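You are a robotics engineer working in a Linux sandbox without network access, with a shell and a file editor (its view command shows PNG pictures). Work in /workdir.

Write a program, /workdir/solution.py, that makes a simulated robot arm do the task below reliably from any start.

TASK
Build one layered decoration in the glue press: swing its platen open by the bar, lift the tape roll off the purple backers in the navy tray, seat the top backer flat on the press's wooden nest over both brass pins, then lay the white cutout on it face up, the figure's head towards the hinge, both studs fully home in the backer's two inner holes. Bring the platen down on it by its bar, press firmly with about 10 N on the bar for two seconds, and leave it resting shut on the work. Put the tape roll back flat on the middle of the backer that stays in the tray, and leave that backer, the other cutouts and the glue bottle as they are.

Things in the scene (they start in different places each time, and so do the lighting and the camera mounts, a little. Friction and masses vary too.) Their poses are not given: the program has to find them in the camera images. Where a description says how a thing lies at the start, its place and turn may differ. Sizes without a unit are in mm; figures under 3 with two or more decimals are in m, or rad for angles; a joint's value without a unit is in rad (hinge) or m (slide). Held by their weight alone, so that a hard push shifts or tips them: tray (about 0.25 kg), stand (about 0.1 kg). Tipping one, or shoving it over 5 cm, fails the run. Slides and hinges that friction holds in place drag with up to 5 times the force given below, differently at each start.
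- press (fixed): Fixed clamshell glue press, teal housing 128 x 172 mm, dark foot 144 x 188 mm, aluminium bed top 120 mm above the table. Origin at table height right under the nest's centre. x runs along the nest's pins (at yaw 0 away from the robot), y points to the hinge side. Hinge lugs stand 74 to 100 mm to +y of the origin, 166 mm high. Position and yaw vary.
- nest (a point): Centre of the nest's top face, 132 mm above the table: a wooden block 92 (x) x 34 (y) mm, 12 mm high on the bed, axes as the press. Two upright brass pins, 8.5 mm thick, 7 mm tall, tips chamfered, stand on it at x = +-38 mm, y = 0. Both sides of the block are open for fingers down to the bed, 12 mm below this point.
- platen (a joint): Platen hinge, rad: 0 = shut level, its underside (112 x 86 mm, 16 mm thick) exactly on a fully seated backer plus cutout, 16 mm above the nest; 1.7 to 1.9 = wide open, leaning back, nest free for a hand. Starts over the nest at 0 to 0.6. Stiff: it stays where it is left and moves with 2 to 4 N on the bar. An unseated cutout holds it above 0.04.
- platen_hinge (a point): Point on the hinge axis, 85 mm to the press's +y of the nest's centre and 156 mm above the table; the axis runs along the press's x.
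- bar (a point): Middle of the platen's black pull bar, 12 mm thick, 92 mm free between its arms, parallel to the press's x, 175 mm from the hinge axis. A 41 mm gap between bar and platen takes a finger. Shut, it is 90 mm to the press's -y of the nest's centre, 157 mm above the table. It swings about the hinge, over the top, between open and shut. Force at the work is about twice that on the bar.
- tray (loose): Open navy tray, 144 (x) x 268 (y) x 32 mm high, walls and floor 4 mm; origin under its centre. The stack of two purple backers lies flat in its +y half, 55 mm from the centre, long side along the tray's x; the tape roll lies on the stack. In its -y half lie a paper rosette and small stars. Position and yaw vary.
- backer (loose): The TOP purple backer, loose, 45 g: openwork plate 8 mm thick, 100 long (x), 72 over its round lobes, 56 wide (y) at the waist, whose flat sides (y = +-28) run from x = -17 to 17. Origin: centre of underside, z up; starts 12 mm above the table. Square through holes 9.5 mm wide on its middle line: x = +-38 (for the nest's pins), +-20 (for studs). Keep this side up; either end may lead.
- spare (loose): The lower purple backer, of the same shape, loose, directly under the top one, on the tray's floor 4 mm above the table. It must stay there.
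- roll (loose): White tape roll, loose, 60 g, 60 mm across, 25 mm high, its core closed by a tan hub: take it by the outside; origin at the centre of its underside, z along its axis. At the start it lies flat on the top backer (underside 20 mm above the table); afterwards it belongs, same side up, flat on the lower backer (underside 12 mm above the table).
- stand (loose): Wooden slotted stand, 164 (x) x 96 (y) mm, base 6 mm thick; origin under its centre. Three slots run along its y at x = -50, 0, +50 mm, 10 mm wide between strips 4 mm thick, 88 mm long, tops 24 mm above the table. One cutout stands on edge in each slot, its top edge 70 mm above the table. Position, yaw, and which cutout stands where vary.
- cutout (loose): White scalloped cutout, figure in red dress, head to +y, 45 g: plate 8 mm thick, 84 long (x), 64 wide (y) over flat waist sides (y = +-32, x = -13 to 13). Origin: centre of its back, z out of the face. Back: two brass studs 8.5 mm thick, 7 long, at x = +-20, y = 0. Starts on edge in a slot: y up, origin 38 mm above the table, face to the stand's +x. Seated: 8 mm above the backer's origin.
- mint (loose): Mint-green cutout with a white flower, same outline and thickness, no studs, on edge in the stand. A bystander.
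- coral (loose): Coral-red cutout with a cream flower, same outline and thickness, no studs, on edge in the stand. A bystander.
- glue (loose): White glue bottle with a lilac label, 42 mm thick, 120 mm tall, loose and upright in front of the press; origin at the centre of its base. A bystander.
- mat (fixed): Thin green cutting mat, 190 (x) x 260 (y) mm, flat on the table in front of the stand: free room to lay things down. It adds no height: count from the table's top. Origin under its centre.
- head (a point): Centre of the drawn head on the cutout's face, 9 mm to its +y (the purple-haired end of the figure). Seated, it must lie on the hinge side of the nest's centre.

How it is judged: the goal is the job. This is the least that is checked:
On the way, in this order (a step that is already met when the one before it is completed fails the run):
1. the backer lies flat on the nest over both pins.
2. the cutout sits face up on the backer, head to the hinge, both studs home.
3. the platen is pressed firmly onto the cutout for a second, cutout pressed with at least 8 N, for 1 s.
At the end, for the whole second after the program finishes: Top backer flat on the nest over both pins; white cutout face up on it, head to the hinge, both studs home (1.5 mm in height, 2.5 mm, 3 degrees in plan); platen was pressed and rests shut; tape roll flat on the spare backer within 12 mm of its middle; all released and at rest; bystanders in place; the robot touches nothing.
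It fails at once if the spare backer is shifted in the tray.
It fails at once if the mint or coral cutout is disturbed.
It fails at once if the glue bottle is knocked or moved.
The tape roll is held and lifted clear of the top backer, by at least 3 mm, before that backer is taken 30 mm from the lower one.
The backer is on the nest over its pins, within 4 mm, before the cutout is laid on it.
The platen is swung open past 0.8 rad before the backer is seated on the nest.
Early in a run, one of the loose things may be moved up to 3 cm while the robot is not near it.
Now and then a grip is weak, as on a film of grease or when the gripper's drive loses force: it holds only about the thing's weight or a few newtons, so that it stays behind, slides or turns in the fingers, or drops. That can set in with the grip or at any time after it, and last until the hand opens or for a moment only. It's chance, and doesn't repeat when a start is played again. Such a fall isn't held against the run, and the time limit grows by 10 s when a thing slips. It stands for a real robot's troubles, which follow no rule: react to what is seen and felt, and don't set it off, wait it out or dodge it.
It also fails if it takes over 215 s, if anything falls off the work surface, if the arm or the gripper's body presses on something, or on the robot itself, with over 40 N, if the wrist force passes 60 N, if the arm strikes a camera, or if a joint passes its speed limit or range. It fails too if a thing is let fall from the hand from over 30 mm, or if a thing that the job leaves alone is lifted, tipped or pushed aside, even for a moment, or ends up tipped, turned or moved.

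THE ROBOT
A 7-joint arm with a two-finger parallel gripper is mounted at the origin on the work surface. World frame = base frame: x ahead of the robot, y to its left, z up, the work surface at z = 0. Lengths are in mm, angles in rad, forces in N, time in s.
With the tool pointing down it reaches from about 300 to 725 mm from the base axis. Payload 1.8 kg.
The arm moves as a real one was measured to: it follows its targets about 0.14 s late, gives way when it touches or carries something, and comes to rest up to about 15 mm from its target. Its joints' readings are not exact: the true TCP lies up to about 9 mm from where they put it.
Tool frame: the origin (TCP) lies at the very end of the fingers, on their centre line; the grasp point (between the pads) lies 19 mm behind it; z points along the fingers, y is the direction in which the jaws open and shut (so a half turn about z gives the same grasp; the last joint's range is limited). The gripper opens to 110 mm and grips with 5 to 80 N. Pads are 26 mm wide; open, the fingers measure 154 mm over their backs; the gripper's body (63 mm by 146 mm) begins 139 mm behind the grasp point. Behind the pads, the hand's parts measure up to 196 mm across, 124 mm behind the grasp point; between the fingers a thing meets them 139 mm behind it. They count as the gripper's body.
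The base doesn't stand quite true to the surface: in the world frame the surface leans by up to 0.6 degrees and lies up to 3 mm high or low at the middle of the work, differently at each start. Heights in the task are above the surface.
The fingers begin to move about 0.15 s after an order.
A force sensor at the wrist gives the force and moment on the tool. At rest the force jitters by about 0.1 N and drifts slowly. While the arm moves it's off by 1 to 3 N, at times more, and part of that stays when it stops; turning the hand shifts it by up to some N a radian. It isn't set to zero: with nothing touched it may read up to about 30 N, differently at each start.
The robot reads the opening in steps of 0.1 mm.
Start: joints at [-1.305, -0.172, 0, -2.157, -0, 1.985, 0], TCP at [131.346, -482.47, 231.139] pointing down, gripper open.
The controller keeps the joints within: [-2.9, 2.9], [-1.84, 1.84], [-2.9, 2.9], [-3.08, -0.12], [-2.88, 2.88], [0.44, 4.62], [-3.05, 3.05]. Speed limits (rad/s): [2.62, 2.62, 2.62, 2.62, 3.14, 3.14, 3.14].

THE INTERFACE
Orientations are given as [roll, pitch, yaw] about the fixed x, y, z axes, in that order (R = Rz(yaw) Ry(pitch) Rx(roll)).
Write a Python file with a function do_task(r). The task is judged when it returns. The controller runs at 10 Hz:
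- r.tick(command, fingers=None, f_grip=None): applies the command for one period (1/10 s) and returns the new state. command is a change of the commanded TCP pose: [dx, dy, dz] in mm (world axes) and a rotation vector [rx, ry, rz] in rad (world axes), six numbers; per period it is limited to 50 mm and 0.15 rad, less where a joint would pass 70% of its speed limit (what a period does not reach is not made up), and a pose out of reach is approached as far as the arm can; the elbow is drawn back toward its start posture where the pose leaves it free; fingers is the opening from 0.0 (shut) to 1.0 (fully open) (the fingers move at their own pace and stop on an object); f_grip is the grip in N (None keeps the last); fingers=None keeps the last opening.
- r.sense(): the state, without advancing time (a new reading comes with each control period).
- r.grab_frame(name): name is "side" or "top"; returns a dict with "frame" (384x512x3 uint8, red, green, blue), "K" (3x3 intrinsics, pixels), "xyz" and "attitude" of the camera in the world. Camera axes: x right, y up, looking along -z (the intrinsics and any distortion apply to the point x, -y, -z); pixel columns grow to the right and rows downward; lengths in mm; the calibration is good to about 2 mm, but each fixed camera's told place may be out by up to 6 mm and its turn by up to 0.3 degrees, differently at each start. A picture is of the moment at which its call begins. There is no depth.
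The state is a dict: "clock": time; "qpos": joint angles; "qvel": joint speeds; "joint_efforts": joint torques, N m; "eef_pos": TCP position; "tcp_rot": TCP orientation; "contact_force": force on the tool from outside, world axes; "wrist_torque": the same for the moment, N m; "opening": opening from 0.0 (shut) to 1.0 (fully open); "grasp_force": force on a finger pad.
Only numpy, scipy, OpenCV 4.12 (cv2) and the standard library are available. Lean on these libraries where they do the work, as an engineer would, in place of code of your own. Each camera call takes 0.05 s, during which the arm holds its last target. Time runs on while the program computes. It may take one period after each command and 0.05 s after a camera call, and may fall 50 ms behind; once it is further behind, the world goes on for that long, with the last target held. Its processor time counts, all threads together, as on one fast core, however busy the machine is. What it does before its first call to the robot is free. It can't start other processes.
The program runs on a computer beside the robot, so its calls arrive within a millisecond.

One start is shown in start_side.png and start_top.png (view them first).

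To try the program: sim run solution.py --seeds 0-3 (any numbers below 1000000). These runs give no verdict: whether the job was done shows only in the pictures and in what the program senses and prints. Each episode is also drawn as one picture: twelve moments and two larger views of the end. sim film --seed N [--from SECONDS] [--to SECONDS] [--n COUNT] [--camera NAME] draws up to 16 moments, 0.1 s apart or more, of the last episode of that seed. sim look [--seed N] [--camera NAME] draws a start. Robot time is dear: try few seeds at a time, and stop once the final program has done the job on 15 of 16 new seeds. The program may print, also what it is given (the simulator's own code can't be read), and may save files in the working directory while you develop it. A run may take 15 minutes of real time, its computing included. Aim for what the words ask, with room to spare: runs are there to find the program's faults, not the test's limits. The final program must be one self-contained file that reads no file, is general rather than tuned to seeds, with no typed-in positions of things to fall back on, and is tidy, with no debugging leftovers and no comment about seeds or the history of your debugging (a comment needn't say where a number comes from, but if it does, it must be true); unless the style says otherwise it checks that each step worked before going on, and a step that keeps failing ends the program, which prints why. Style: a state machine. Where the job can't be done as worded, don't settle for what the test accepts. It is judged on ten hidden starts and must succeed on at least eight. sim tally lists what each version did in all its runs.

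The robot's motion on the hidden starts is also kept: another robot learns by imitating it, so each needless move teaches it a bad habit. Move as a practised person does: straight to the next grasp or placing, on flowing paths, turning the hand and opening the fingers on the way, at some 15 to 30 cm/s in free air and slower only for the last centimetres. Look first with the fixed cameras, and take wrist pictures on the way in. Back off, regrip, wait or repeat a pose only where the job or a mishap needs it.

View /workdir/start_side.png

View /workdir/start_top.png

```bash
cd /workdir; ls -la; sim --help; sim run --help; sim look --help; sim film --help; nproc; python3 -c "import cv2,scipy,numpy;print(cv2.__version__,scipy.__version__,numpy.__version__)"; pip list 2>/dev/null
```

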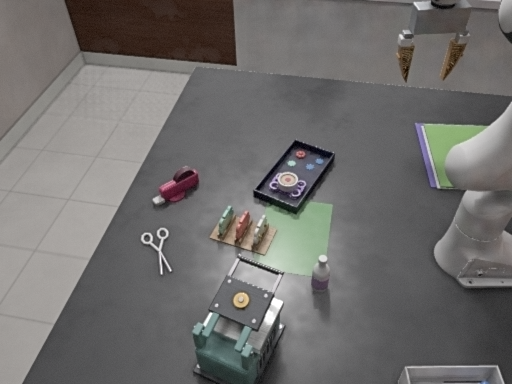

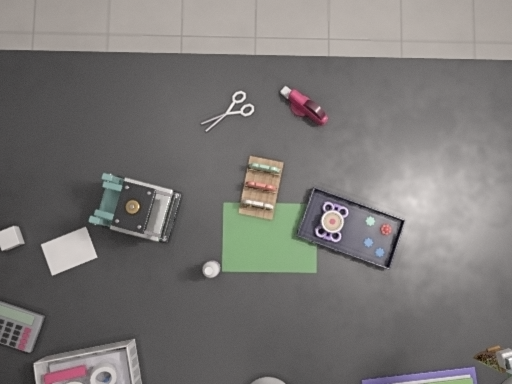

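```text
total 492
drwxr-xr-x  3 agent agent   4096 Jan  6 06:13 .
drwxr-xr-x 23 root  root    4096 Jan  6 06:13 ..
drwxr-xr-x  2 agent agent   4096 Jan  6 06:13 pics
-rw-r--r--  1 agent agent 252300 Jan  1  1970 start_side.png
-rw-r--r--  1 agent agent 236825 Jan  1  1970 start_top.png
usage: sim [-h] {run,look,film,tally} ...

positional arguments:
  {run,look,film,tally}

options:
  -h, --help            show this help message and exit
usage: sim run [-h] [--seeds SEEDS] [--film] program

positional arguments:
  program

options:
  -h, --help     show this help message and exit
  --seeds SEEDS
  --film
usage: sim look [-h] [--seed SEED] [--camera CAMERA]

options:
  -h, --help       show this help message and exit
  --seed SEED
  --camera CAMERA
usage: sim film [-h] [--seed SEED] [--from START] [--to STOP] [--n N]
                [--camera CAMERA]

options:
  -h, --help       show this help message and exit
  --seed SEED
  --from START
  --to STOP
  --n N
  --camera CAMERA
4
4.12.0 1.16.1 2.3.5
```

```bash
cd /workdir; ls pics; sim tally; for s in 0 1; do sim look --seed $s; done; ls pics; which sim; python3 -c "import matplotlib, PIL"; python3 -c "import mujoco"
python3 -c "
import cv2
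for n,b in (('top',(70,130,420,300)),('side',(170,120,370,384))):
    im=cv2.imread(f'start_{n}.png')[b[1]:b[3],b[0]:b[2]]
    cv2.imwrite(f'/tmp/z_{n}.png',cv2.resize(im,None,fx=4.5,fy=4.5,interpolation=cv2.INTER_CUBIC))
"
```

View /tmp/z_top.png

View /tmp/z_side.png

```text
no runs yet
picture: /workdir/pics/look_1.png
picture: /workdir/pics/look_2.png
look_1.png
look_2.png
/bin/sim
Traceback (most recent call last):
  File "<string>", line 1, in <module>
    import matplotlib, PIL
ModuleNotFoundError: No module named 'matplotlib'
```

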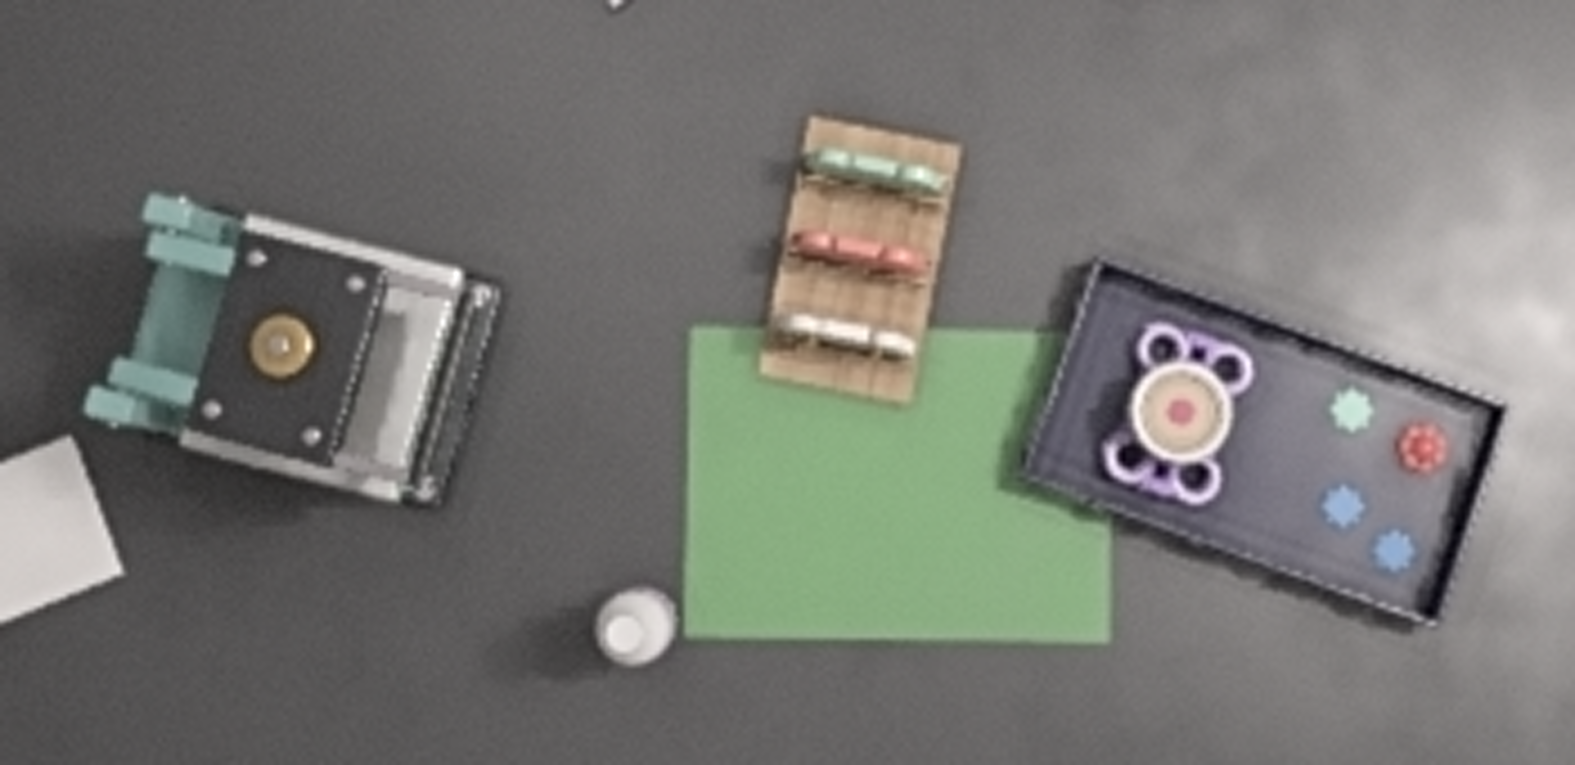

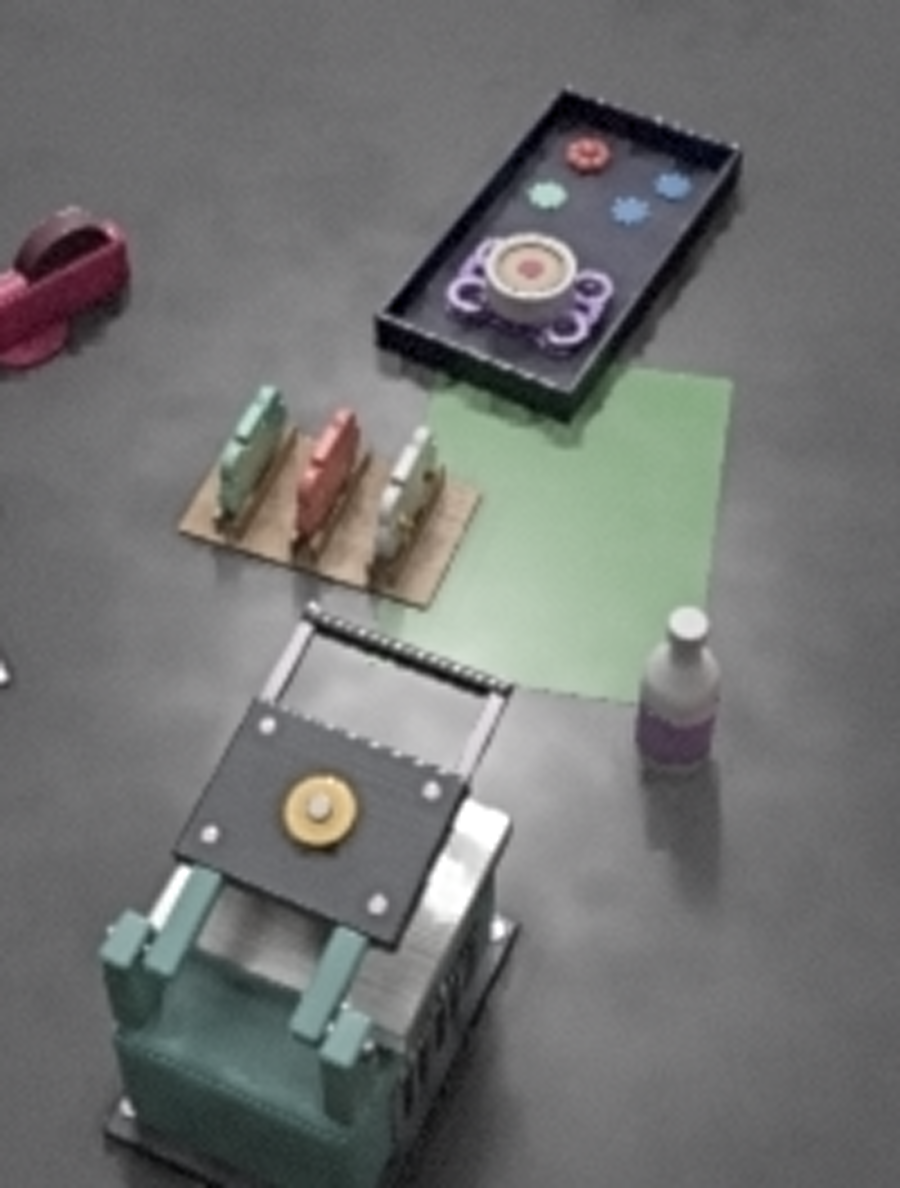

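```bash
cd /workdir; mkdir -p data; cat > probe0.py <<'E'
import pickle, time, os, numpy as np
def do_task(r):
    s=r.sense()
    fr={n:[r.grab_frame(n) for _ in range(3)] for n in ('top','side')}
    k=len([f for f in os.listdir('/workdir/data') if f.startswith('start')])
    pickle.dump((s,fr),open('/workdir/data/start_%d.pkl'%time.time_ns(),'wb'))
    np.set_printoptions(precision=4,suppress=True)
    print(s)
    for n in fr: print({k:v for k,v in fr[n][0].items() if k!='frame'})
E
time sim run probe0.py --seeds 0-7; ls data pics
```

View /workdir/pics/look_2.png

```text
seed 0: ran (1.6 s)
  peaks (forces smoothed over 0.04 s; joint_speed as a share of its limit): {'wrist_N': 0.05, 'joint_speed': 0.0}
  printed:
    {'clock': 0.0, 'qpos': array([-1.305 , -0.1725,  0.    , -2.1573, -0.    ,  1.9851,  0.    ]), 'qvel': array([-0.0038, -0.0016, -0.003 , -0.0002,  0.0017,  0.0056,  0.0004]), 'joint_efforts': array([ -0.0376, -26.7833,  -0.1896,  25.1287,   0.7241,   2.6511,
            -0.0218]), 'eef_pos': array([ 131.3171, -482.3381,  231.26  ]), 'tcp_rot': array([ 3.1416, -0.0003, -1.305 ]), 'contact_force': array([ 2.4075,  4.5754, -7.6605]), 'wrist_torque': array([ 0.1527, -0.0104,  0.0404]), 'grasp_force': 0.0, 'opening': 1.0004343891402716}
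    {'K': array([[465.7848,   0.    , 261.4846],
           [  0.    , 465.7848, 194.447 ],
           [  0.    ,   0.    ,   1.    ]]), 'xyz': array([ 442.7404,    9.0029, 1301.1811]), 'attitude': array([ 0.0832,  0.0035, -1.5781])}
    {'K': array([[468.9722,   0.    , 259.4486],
           [  0.    , 468.9722, 190.4138],
           [  0.    ,   0.    ,   1.    ]]), 'xyz': array([363.6588, 787.7366, 984.1244]), 'attitude': array([ 0.7673, -0.0136, -2.9061])}
seed 1: ran (1.6 s)
  peaks (forces smoothed over 0.04 s; joint_speed as a share of its limit): {'wrist_N': 0.08, 'joint_speed': 0.0}
  printed:
    {'clock': 0.0, 'qpos': array([-1.305 , -0.1725,  0.    , -2.1573,  0.    ,  1.9851, -0.    ]), 'qvel': array([-0.0031, -0.0005,  0.0036,  0.0027,  0.002 ,  0.0036,  0.0015]), 'joint_efforts': array([  0.2199, -26.8897,   0.1126,  25.1081,   0.7427,   2.641 ,
            -0.0219]), 'eef_pos': array([ 131.3165, -482.3401,  231.2572]), 'tcp_rot': array([ 3.1416, -0.0003, -1.305 ]), 'contact_force': array([ 0.667 , -4.3988, -1.9764]), 'wrist_torque': array([ 0.012 , -0.0102,  0.0148]), 'grasp_force': 0.0, 'opening': 1.0004343891402716}
    {'K': array([[465.7848,   0.    , 261.4846],
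           [  0.    , 465.7848, 194.447 ],
           [  0.    ,   0.    ,   1.    ]]), 'xyz': array([ 435.9437,   27.5417, 1320.3089]), 'attitude': array([ 0.0848,  0.0019, -1.5909])}
    {'K': array([[468.9722,   0.    , 259.4486],
           [  0.    , 468.9722, 190.4138],
           [  0.    ,   0.    ,   1.    ]]), 'xyz': array([371.272 , 808.0749, 992.361 ]), 'attitude': array([ 0.7649,  0.0065, -2.941 ])}
seed 2: ran (1.6 s)
  peaks (forces smoothed over 0.04 s; joint_speed as a share of its limit): {'wrist_N': 0.04, 'joint_speed': 0.0}
  printed:
    {'clock': 0.0, 'qpos': array([-1.305 , -0.1725,  0.    , -2.1573, -0.    ,  1.9851,  0.    ]), 'qvel': array([ 0.0023,  0.0014,  0.0019, -0.0026,  0.0015,  0.0011,  0.0005]), 'joint_efforts': array([ -0.0987, -26.7585,  -0.2654,  25.1338,   0.7217,   2.6539,
            -0.0264]), 'eef_pos': array([ 131.3233, -482.3425,  231.2586]), 'tcp_rot': array([ 3.1416, -0.0004, -1.305 ]), 'contact_force': array([-0.1805, -1.6458, -6.5838]), 'wrist_torque': array([ 0.0312, -0.0974,  0.0226]), 'grasp_force': 0.0, 'opening': 1.0004343891402716}
    {'K': array([[465.7848,   0.    , 261.4846],
           [  0.    , 465.7848, 194.447 ],
           [  0.    ,   0.    ,   1.    ]]), 'xyz': array([ 434.1086,   34.5831, 1324.2636]), 'attitude': array([ 0.0901, -0.0191, -1.5563])}
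    {'K': array([[468.9722,   0.    , 259.4486],
           [  0.    , 468.9722, 190.4138],
           [  0.    ,   0.    ,   1.    ]]), 'xyz': array([ 357.5459,  804.417 , 1017.8697]), 'attitude': array([ 0.7612,  0.0018, -2.9019])}
seed 3: ran (1.6 s)
  peaks (forces smoothed over 0.04 s; joint_speed as a share of its limit): {'wrist_N': 0.04, 'joint_speed': 0.0}
  printed:
    {'clock': 0.0, 'qpos': array([-1.305 , -0.1725,  0.    , -2.1573,  0.    ,  1.9851,  0.    ]), 'qvel': array([ 0.0003,  0.0026, -0.0008, -0.0014, -0.0001, -0.002 ,  0.0001]), 'joint_efforts': array([ -0.277 , -26.933 ,  -0.4758,  25.0894,   0.7079,   2.6377,
            -0.0202]), 'eef_pos': array([ 131.3281, -482.3374,  231.2595]), 'tcp_rot': array([-3.1416, -0.0003, -1.305 ]), 'contact_force': array([2.1708, 0.02  , 0.2588]), 'wrist_torque': array([-0.0035, -0.0304,  0.014 ]), 'grasp_force': 0.0, 'opening': 1.0004343891402716}
    {'K': array([[465.7848,   0.    , 261.4846],
           [  0.    , 465.7848, 194.447 ],
           [  0.    ,   0.    ,   1.    ]]), 'xyz': array([ 436.3249,   23.163 , 1322.6173]), 'attitude': array([ 0.0684,  0.0114, -1.5473])}
    {'K': array([[468.9722,   0.    , 259.4486],
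           [  0.    , 468.9722, 190.4138],
           [  0.    ,   0.    ,   1.    ]]), 'xyz': array([333.338 , 814.2447, 975.8768]), 'attitude': array([ 0.8025,  0.0029, -2.9146])}
seed 4: ran (1.6 s)
  peaks (forces smoothed over 0.04 s; joint_speed as a share of its limit): {'wrist_N': 0.04, 'joint_speed': 0.0}
  printed:
    {'clock': 0.0, 'qpos': array([-1.305 , -0.1725,  0.    , -2.1573,  0.    ,  1.9851, -0.    ]), 'qvel': array([-0.0012, -0.0015, -0.0017,  0.0009,  0.0016, -0.0005, -0.0003]), 'joint_efforts': array([  0.1676, -26.9503,   0.0452,  25.0923,   0.734 ,   2.6399,
            -0.0275]), 'eef_pos': array([ 131.3183, -482.3419,  231.2613]), 'tcp_rot': array([-3.1416, -0.0003, -1.305 ]), 'contact_force': array([-5.4353, -0.4807, -1.6291]), 'wrist_torque': array([-0.0204,  0.1452,  0.053 ]), 'grasp_force': 0.0, 'opening': 1.0004343891402716}
    {'K': array([[465.7848,   0.    , 261.4846],
           [  0.    , 465.7848, 194.447 ],
           [  0.    ,   0.    ,   1.    ]]), 'xyz': array([ 433.8522,   16.0529, 1326.598 ]), 'attitude': array([ 0.0907,  0.0131, -1.5589])}
    {'K': array([[468.9722,   0.    , 259.4486],
           [  0.    , 468.9722, 190.4138],
           [  0.    ,   0.    ,   1.    ]]), 'xyz': array([ 384.6137,  782.1666, 1008.6378]), 'attitude': array([ 0.7533, -0.011 , -2.9623])}
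seed 5: ran (1.6 s)
  peaks (forces smoothed over 0.04 s; joint_speed as a share of its limit): {'wrist_N': 0.05, 'joint_speed': 0.0}
  printed:
    {'clock': 0.0, 'qpos': array([-1.305 , -0.1725,  0.    , -2.1573,  0.    ,  1.9851, -0.    ]), 'qvel': array([-0.0018, -0.0038,  0.0014, -0.0012,  0.0014, -0.0047, -0.0015]), 'joint_efforts': array([ -0.0573, -26.7011,  -0.2166,  25.1415,   0.722 ,   2.6593,
            -0.0201]), 'eef_pos': array([ 131.3187, -482.3356,  231.2555]), 'tcp_rot': array([-3.1416, -0.0003, -1.305 ]), 'contact_force': array([ 1.0254, -5.3737, -1.0585]), 'wrist_torque': array([-0.3629, -0.0339, -0.1691]), 'grasp_force': 0.0, 'opening': 1.0004343891402716}
    {'K': array([[465.7848,   0.    , 261.4846],
           [  0.    , 465.7848, 194.447 ],
           [  0.    ,   0.    ,   1.    ]]), 'xyz': array([ 435.2051,   27.4019, 1309.8978]), 'attitude': array([ 0.0784, -0.0089, -1.587 ])}
    {'K': array([[468.9722,   0.    , 259.4486],
           [  0.    , 468.9722, 190.4138],
           [  0.    ,   0.    ,   1.    ]]), 'xyz': array([ 346.2681,  795.6291, 1002.8512]), 'attitude': array([ 0.7727,  0.0213, -2.932 ])}
seed 6: ran (1.6 s)
  peaks (forces smoothed over 0.04 s; joint_speed as a share of its limit): {'wrist_N': 0.04, 'joint_speed': 0.0}
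  printed:
    {'clock': 0.0, 'qpos': array([-1.305 , -0.1725,  0.    , -2.1573, -0.    ,  1.9851, -0.    ]), 'qvel': array([ 0.0004, -0.0018, -0.0015,  0.0012,  0.0005, -0.0009,  0.0005]), 'joint_efforts': array([  0.177 , -26.8342,   0.0552,  25.1165,   0.733 ,   2.6478,
            -0.025 ]), 'eef_pos': array([ 131.3121, -482.3443,  231.2612]), 'tcp_rot': array([ 3.1416, -0.0004, -1.305 ]), 'contact_force': array([-2.367 ,  6.1051,  0.6753]), 'wrist_torque': array([ 0.1908,  0.0924, -0.1659]), 'grasp_force': 0.0, 'opening': 1.0004343891402716}
    {'K': array([[465.7848,   0.    , 261.4846],
           [  0.    , 465.7848, 194.447 ],
           [  0.    ,   0.    ,   1.    ]]), 'xyz': array([ 471.4986,   10.3766, 1315.9162]), 'attitude': array([ 0.06  , -0.0008, -1.5581])}
    {'K': array([[468.9722,   0.    , 259.4486],
           [  0.    , 468.9722, 190.4138],
           [  0.    ,   0.    ,   1.    ]]), 'xyz': array([370.7202, 792.0367, 995.3193]), 'attitude': array([ 0.7799, -0.0229, -2.9262])}
seed 7: ran (1.6 s)
  peaks (forces smoothed over 0.04 s; joint_speed as a share of its limit): {'wrist_N': 0.06, 'joint_speed': 0.0}
  printed:
    {'clock': 0.0, 'qpos': array([-1.305 , -0.1725,  0.    , -2.1573,  0.    ,  1.9851, -0.    ]), 'qvel': array([ 0.0002,  0.0007,  0.003 , -0.0019,  0.0013,  0.0014, -0.0013]), 'joint_efforts': array([ -0.1751, -26.75  ,  -0.3677,  25.1407,   0.7141,   2.6501,
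            -0.0213]), 'eef_pos': array([ 131.3183, -482.3345,  231.2521]), 'tcp_rot': array([ 3.1416, -0.0003, -1.305 ]), 'contact_force': array([ 1.2863, -4.2846,  0.4683]), 'wrist_torque': array([-0.1059, -0.0324, -0.0311]), 'grasp_force': 0.0, 'opening': 1.0004343891402716}
    {'K': array([[465.7848,   0.    , 261.4846],
           [  0.    , 465.7848, 194.447 ],
           [  0.    ,   0.    ,   1.    ]]), 'xyz': array([ 415.6968,    6.8013, 1304.4197]), 'attitude': array([ 0.1011,  0.0219, -1.5409])}
    {'K': array([[468.9722,   0.    , 259.4486],
           [  0.    , 468.9722, 190.4138],
           [  0.    ,   0.    ,   1.    ]]), 'xyz': array([ 340.3618,  780.8137, 1004.2958]), 'attitude': array([ 0.7363,  0.0259, -2.9338])}
8 run
data:
start_1799216056629129902.pkl
start_1799216057049615040.pkl
start_1799216058090326273.pkl
start_1799216058473878145.pkl
start_1799216061776845145.pkl
start_1799216063075397920.pkl
start_1799216064390702212.pkl
start_1799216064659251046.pkl

pics:
look_1.png
look_2.png

real	0m14.806s
user	0m0.034s
sys	0m0.008s
```

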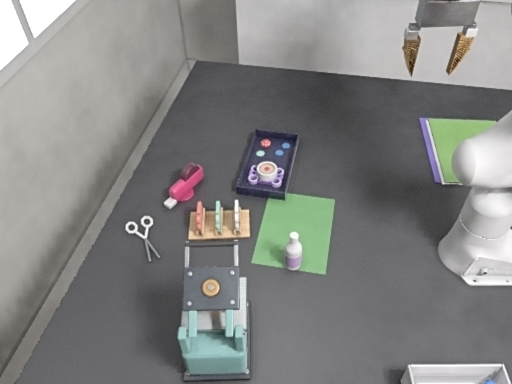

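```bash
cd /workdir; cat > tile.py <<'E'
import pickle,glob,cv2,numpy as np
fs=sorted(glob.glob('data/start_*.pkl'))
T=[];S=[]
for f in fs:
    s,fr=pickle.load(open(f,'rb'))
    print(f,fr['top'][0]['xyz'],fr['top'][0].keys(), np.std(fr['top'][0]['frame'].astype(float)-fr['top'][1]['frame']))
    T.append(cv2.resize(fr['top'][0]['frame'][110:320,50:450,::-1],None,fx=2.2,fy=2.2,interpolation=cv2.INTER_CUBIC))
    S.append(cv2.resize(fr['side'][0]['frame'][110:,150:370,::-1],None,fx=2.2,fy=2.2,interpolation=cv2.INTER_CUBIC))
cv2.imwrite('/tmp/T.png',np.vstack([np.hstack(T[i:i+2]) for i in range(0,8,2)]))
cv2.imwrite('/tmp/S.png',np.vstack([np.hstack(S[i:i+4]) for i in range(0,8,4)]))
E
python3 tile.py
```

View /tmp/T.png

View /tmp/S.png

```text
data/start_1799216056629129902.pkl [ 435.94371123   27.5416519  1320.30887663] dict_keys(['frame', 'K', 'xyz', 'attitude']) 2.06955417670588
data/start_1799216057049615040.pkl [ 442.74042587    9.00292745 1301.18106421] dict_keys(['frame', 'K', 'xyz', 'attitude']) 2.027883579476577
data/start_1799216058090326273.pkl [ 434.10857223   34.58313954 1324.26355062] dict_keys(['frame', 'K', 'xyz', 'attitude']) 2.060667313194755
data/start_1799216058473878145.pkl [ 436.3248686    23.16300692 1322.61730858] dict_keys(['frame', 'K', 'xyz', 'attitude']) 2.1135461460089933
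data/start_1799216061776845145.pkl [ 433.85223089   16.05287591 1326.5979995 ] dict_keys(['frame', 'K', 'xyz', 'attitude']) 2.057390460113852
data/start_1799216063075397920.pkl [ 435.20513402   27.40192428 1309.89783234] dict_keys(['frame', 'K', 'xyz', 'attitude']) 2.122152596145443
data/start_1799216064390702212.pkl [ 471.49864346   10.37659871 1315.91619695] dict_keys(['frame', 'K', 'xyz', 'attitude']) 2.150407067451281
data/start_1799216064659251046.pkl [ 415.69683437    6.80131395 1304.41970838] dict_keys(['frame', 'K', 'xyz', 'attitude']) 2.0834609266344977
```

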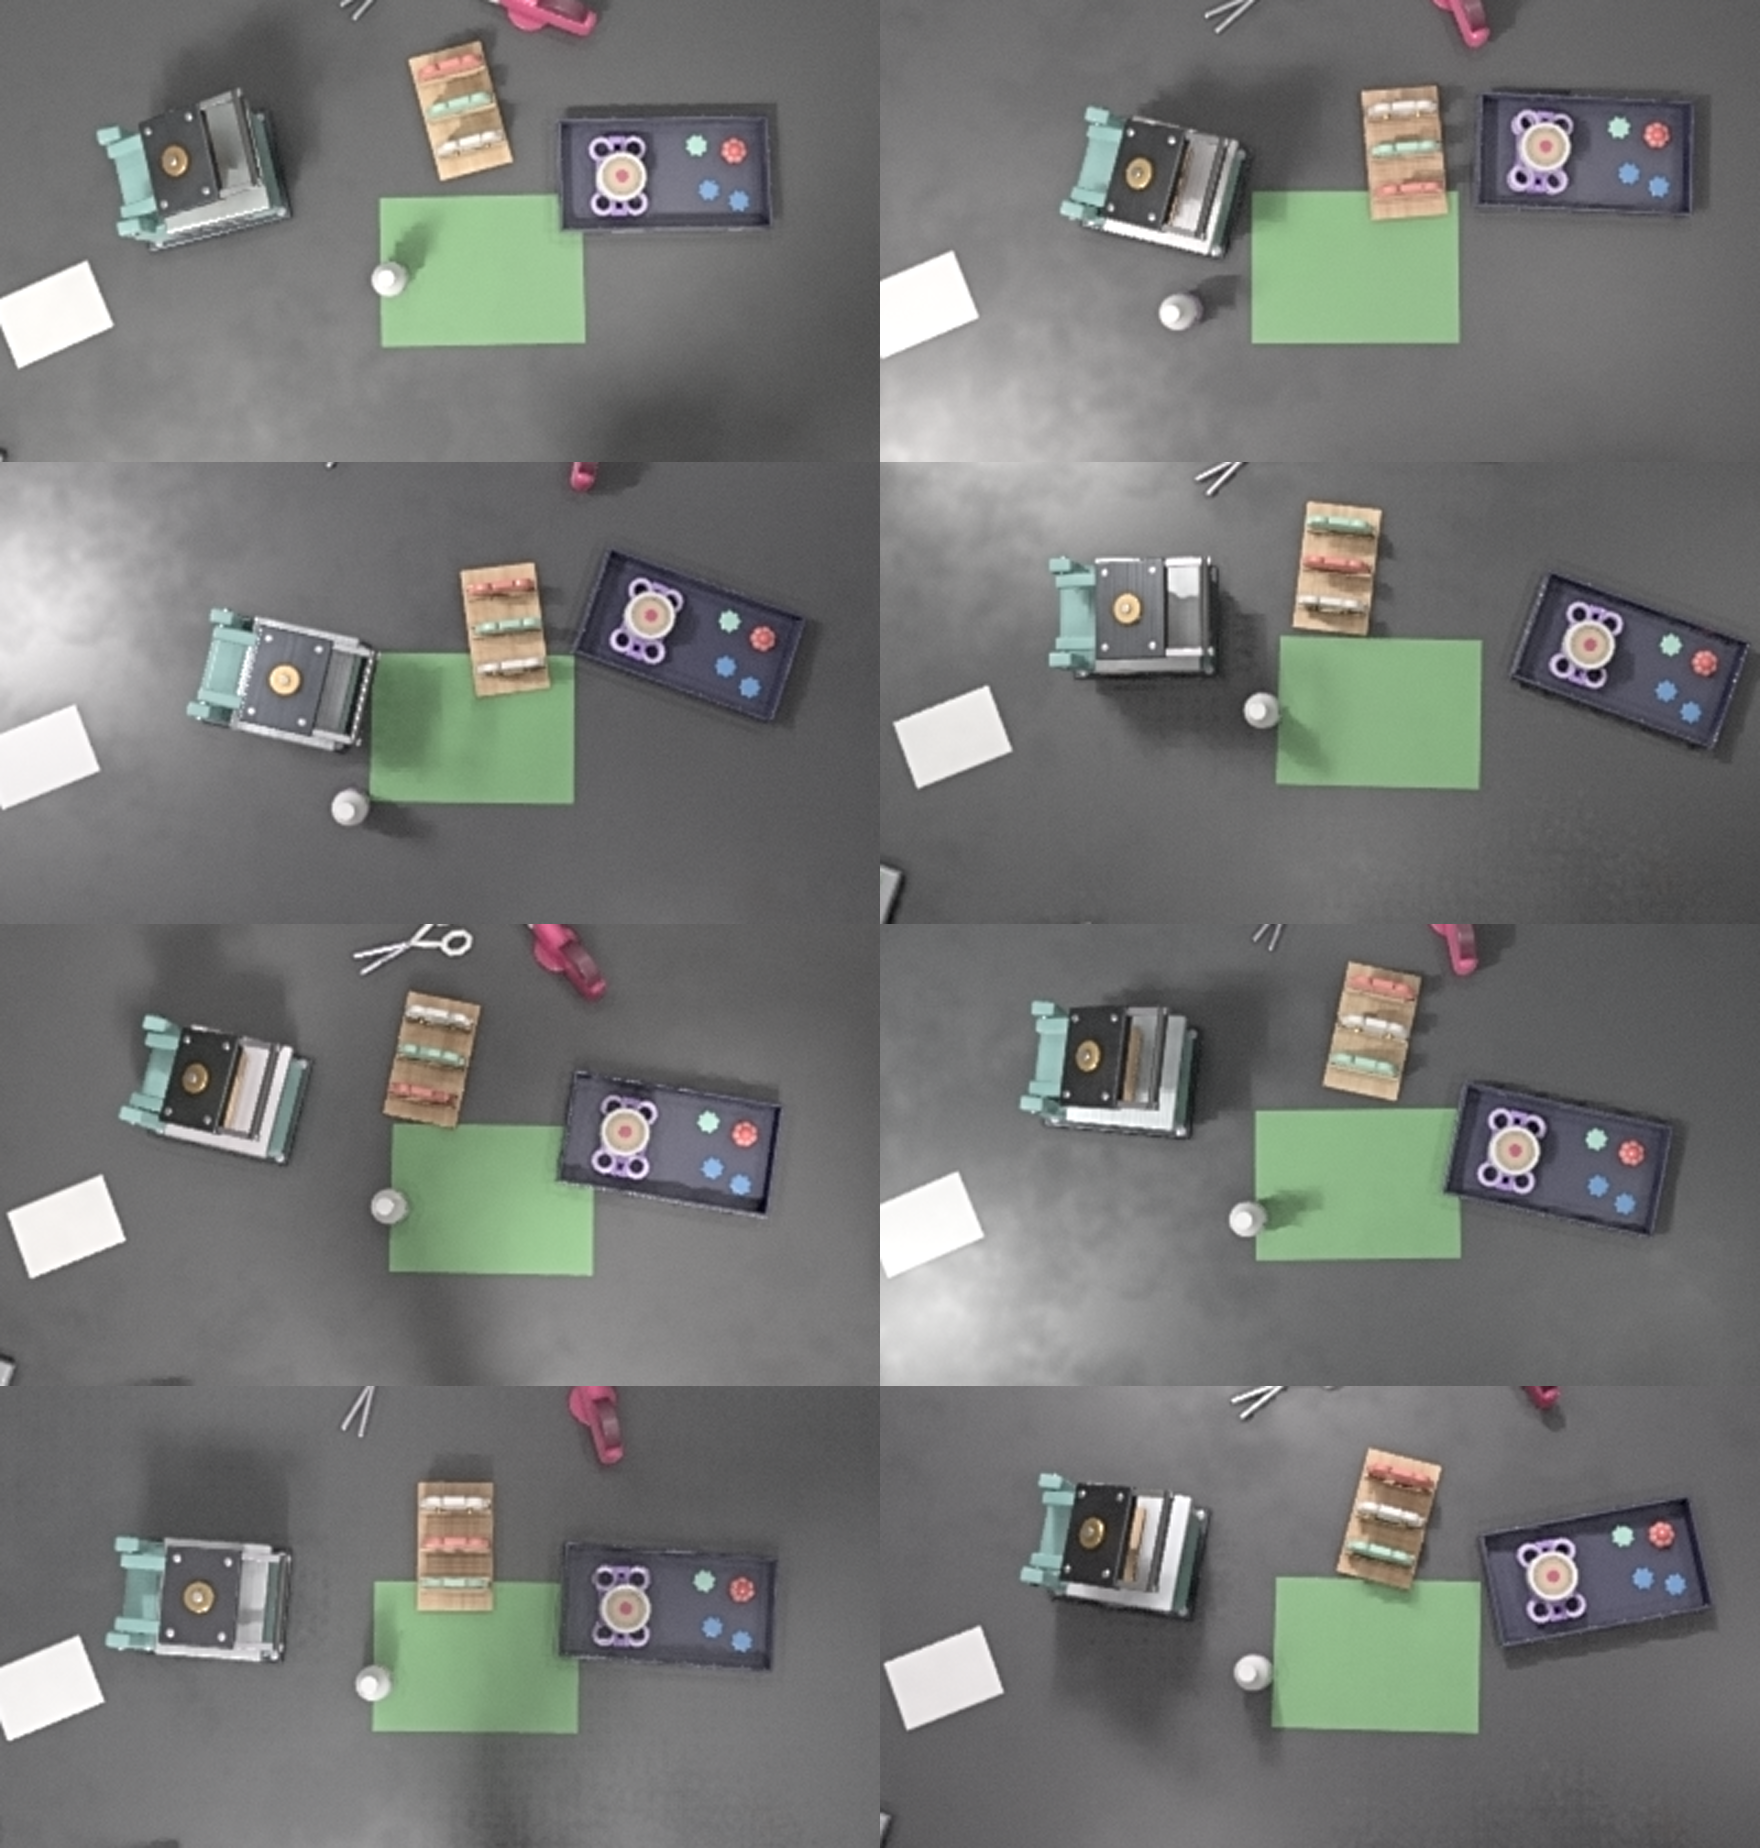

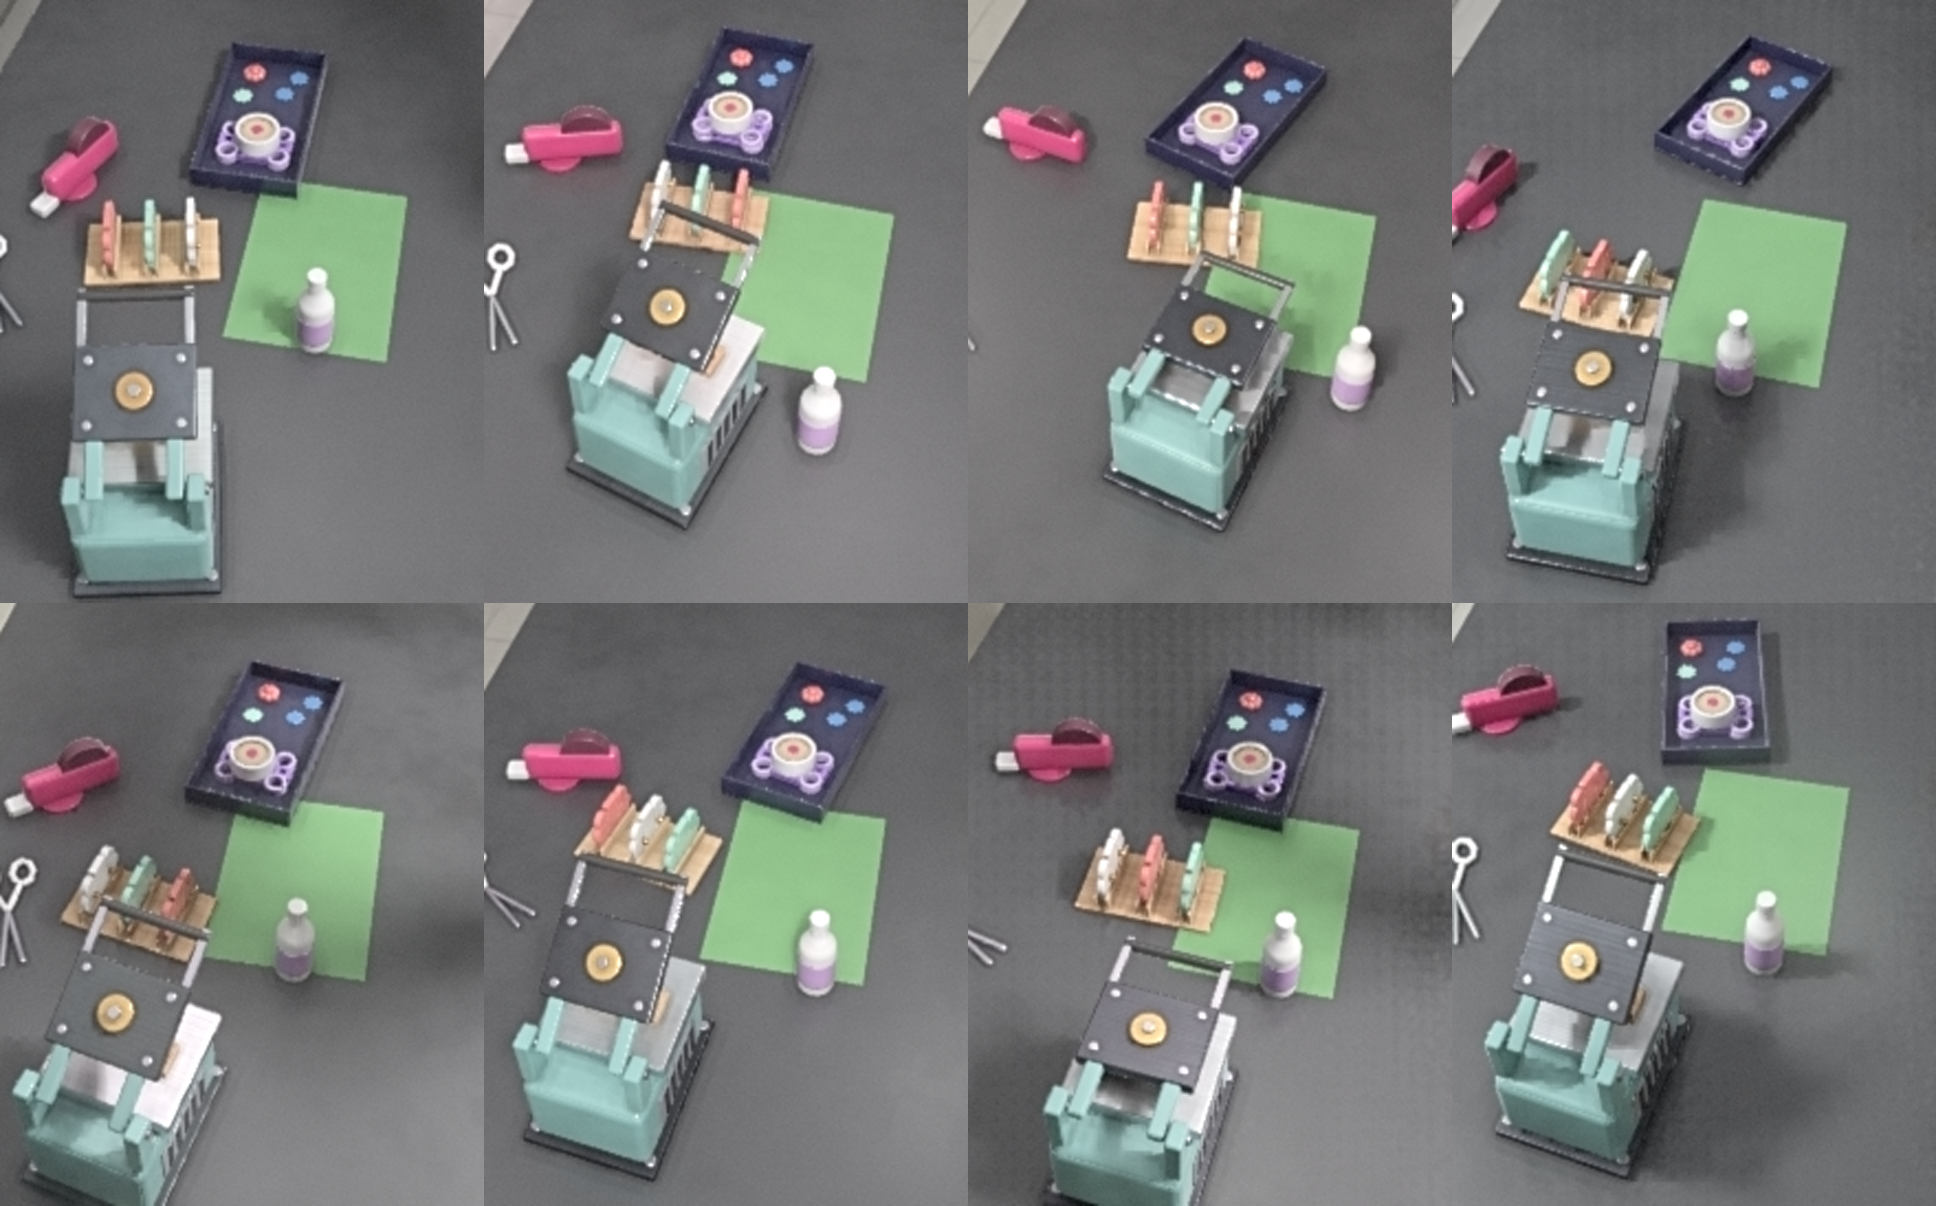

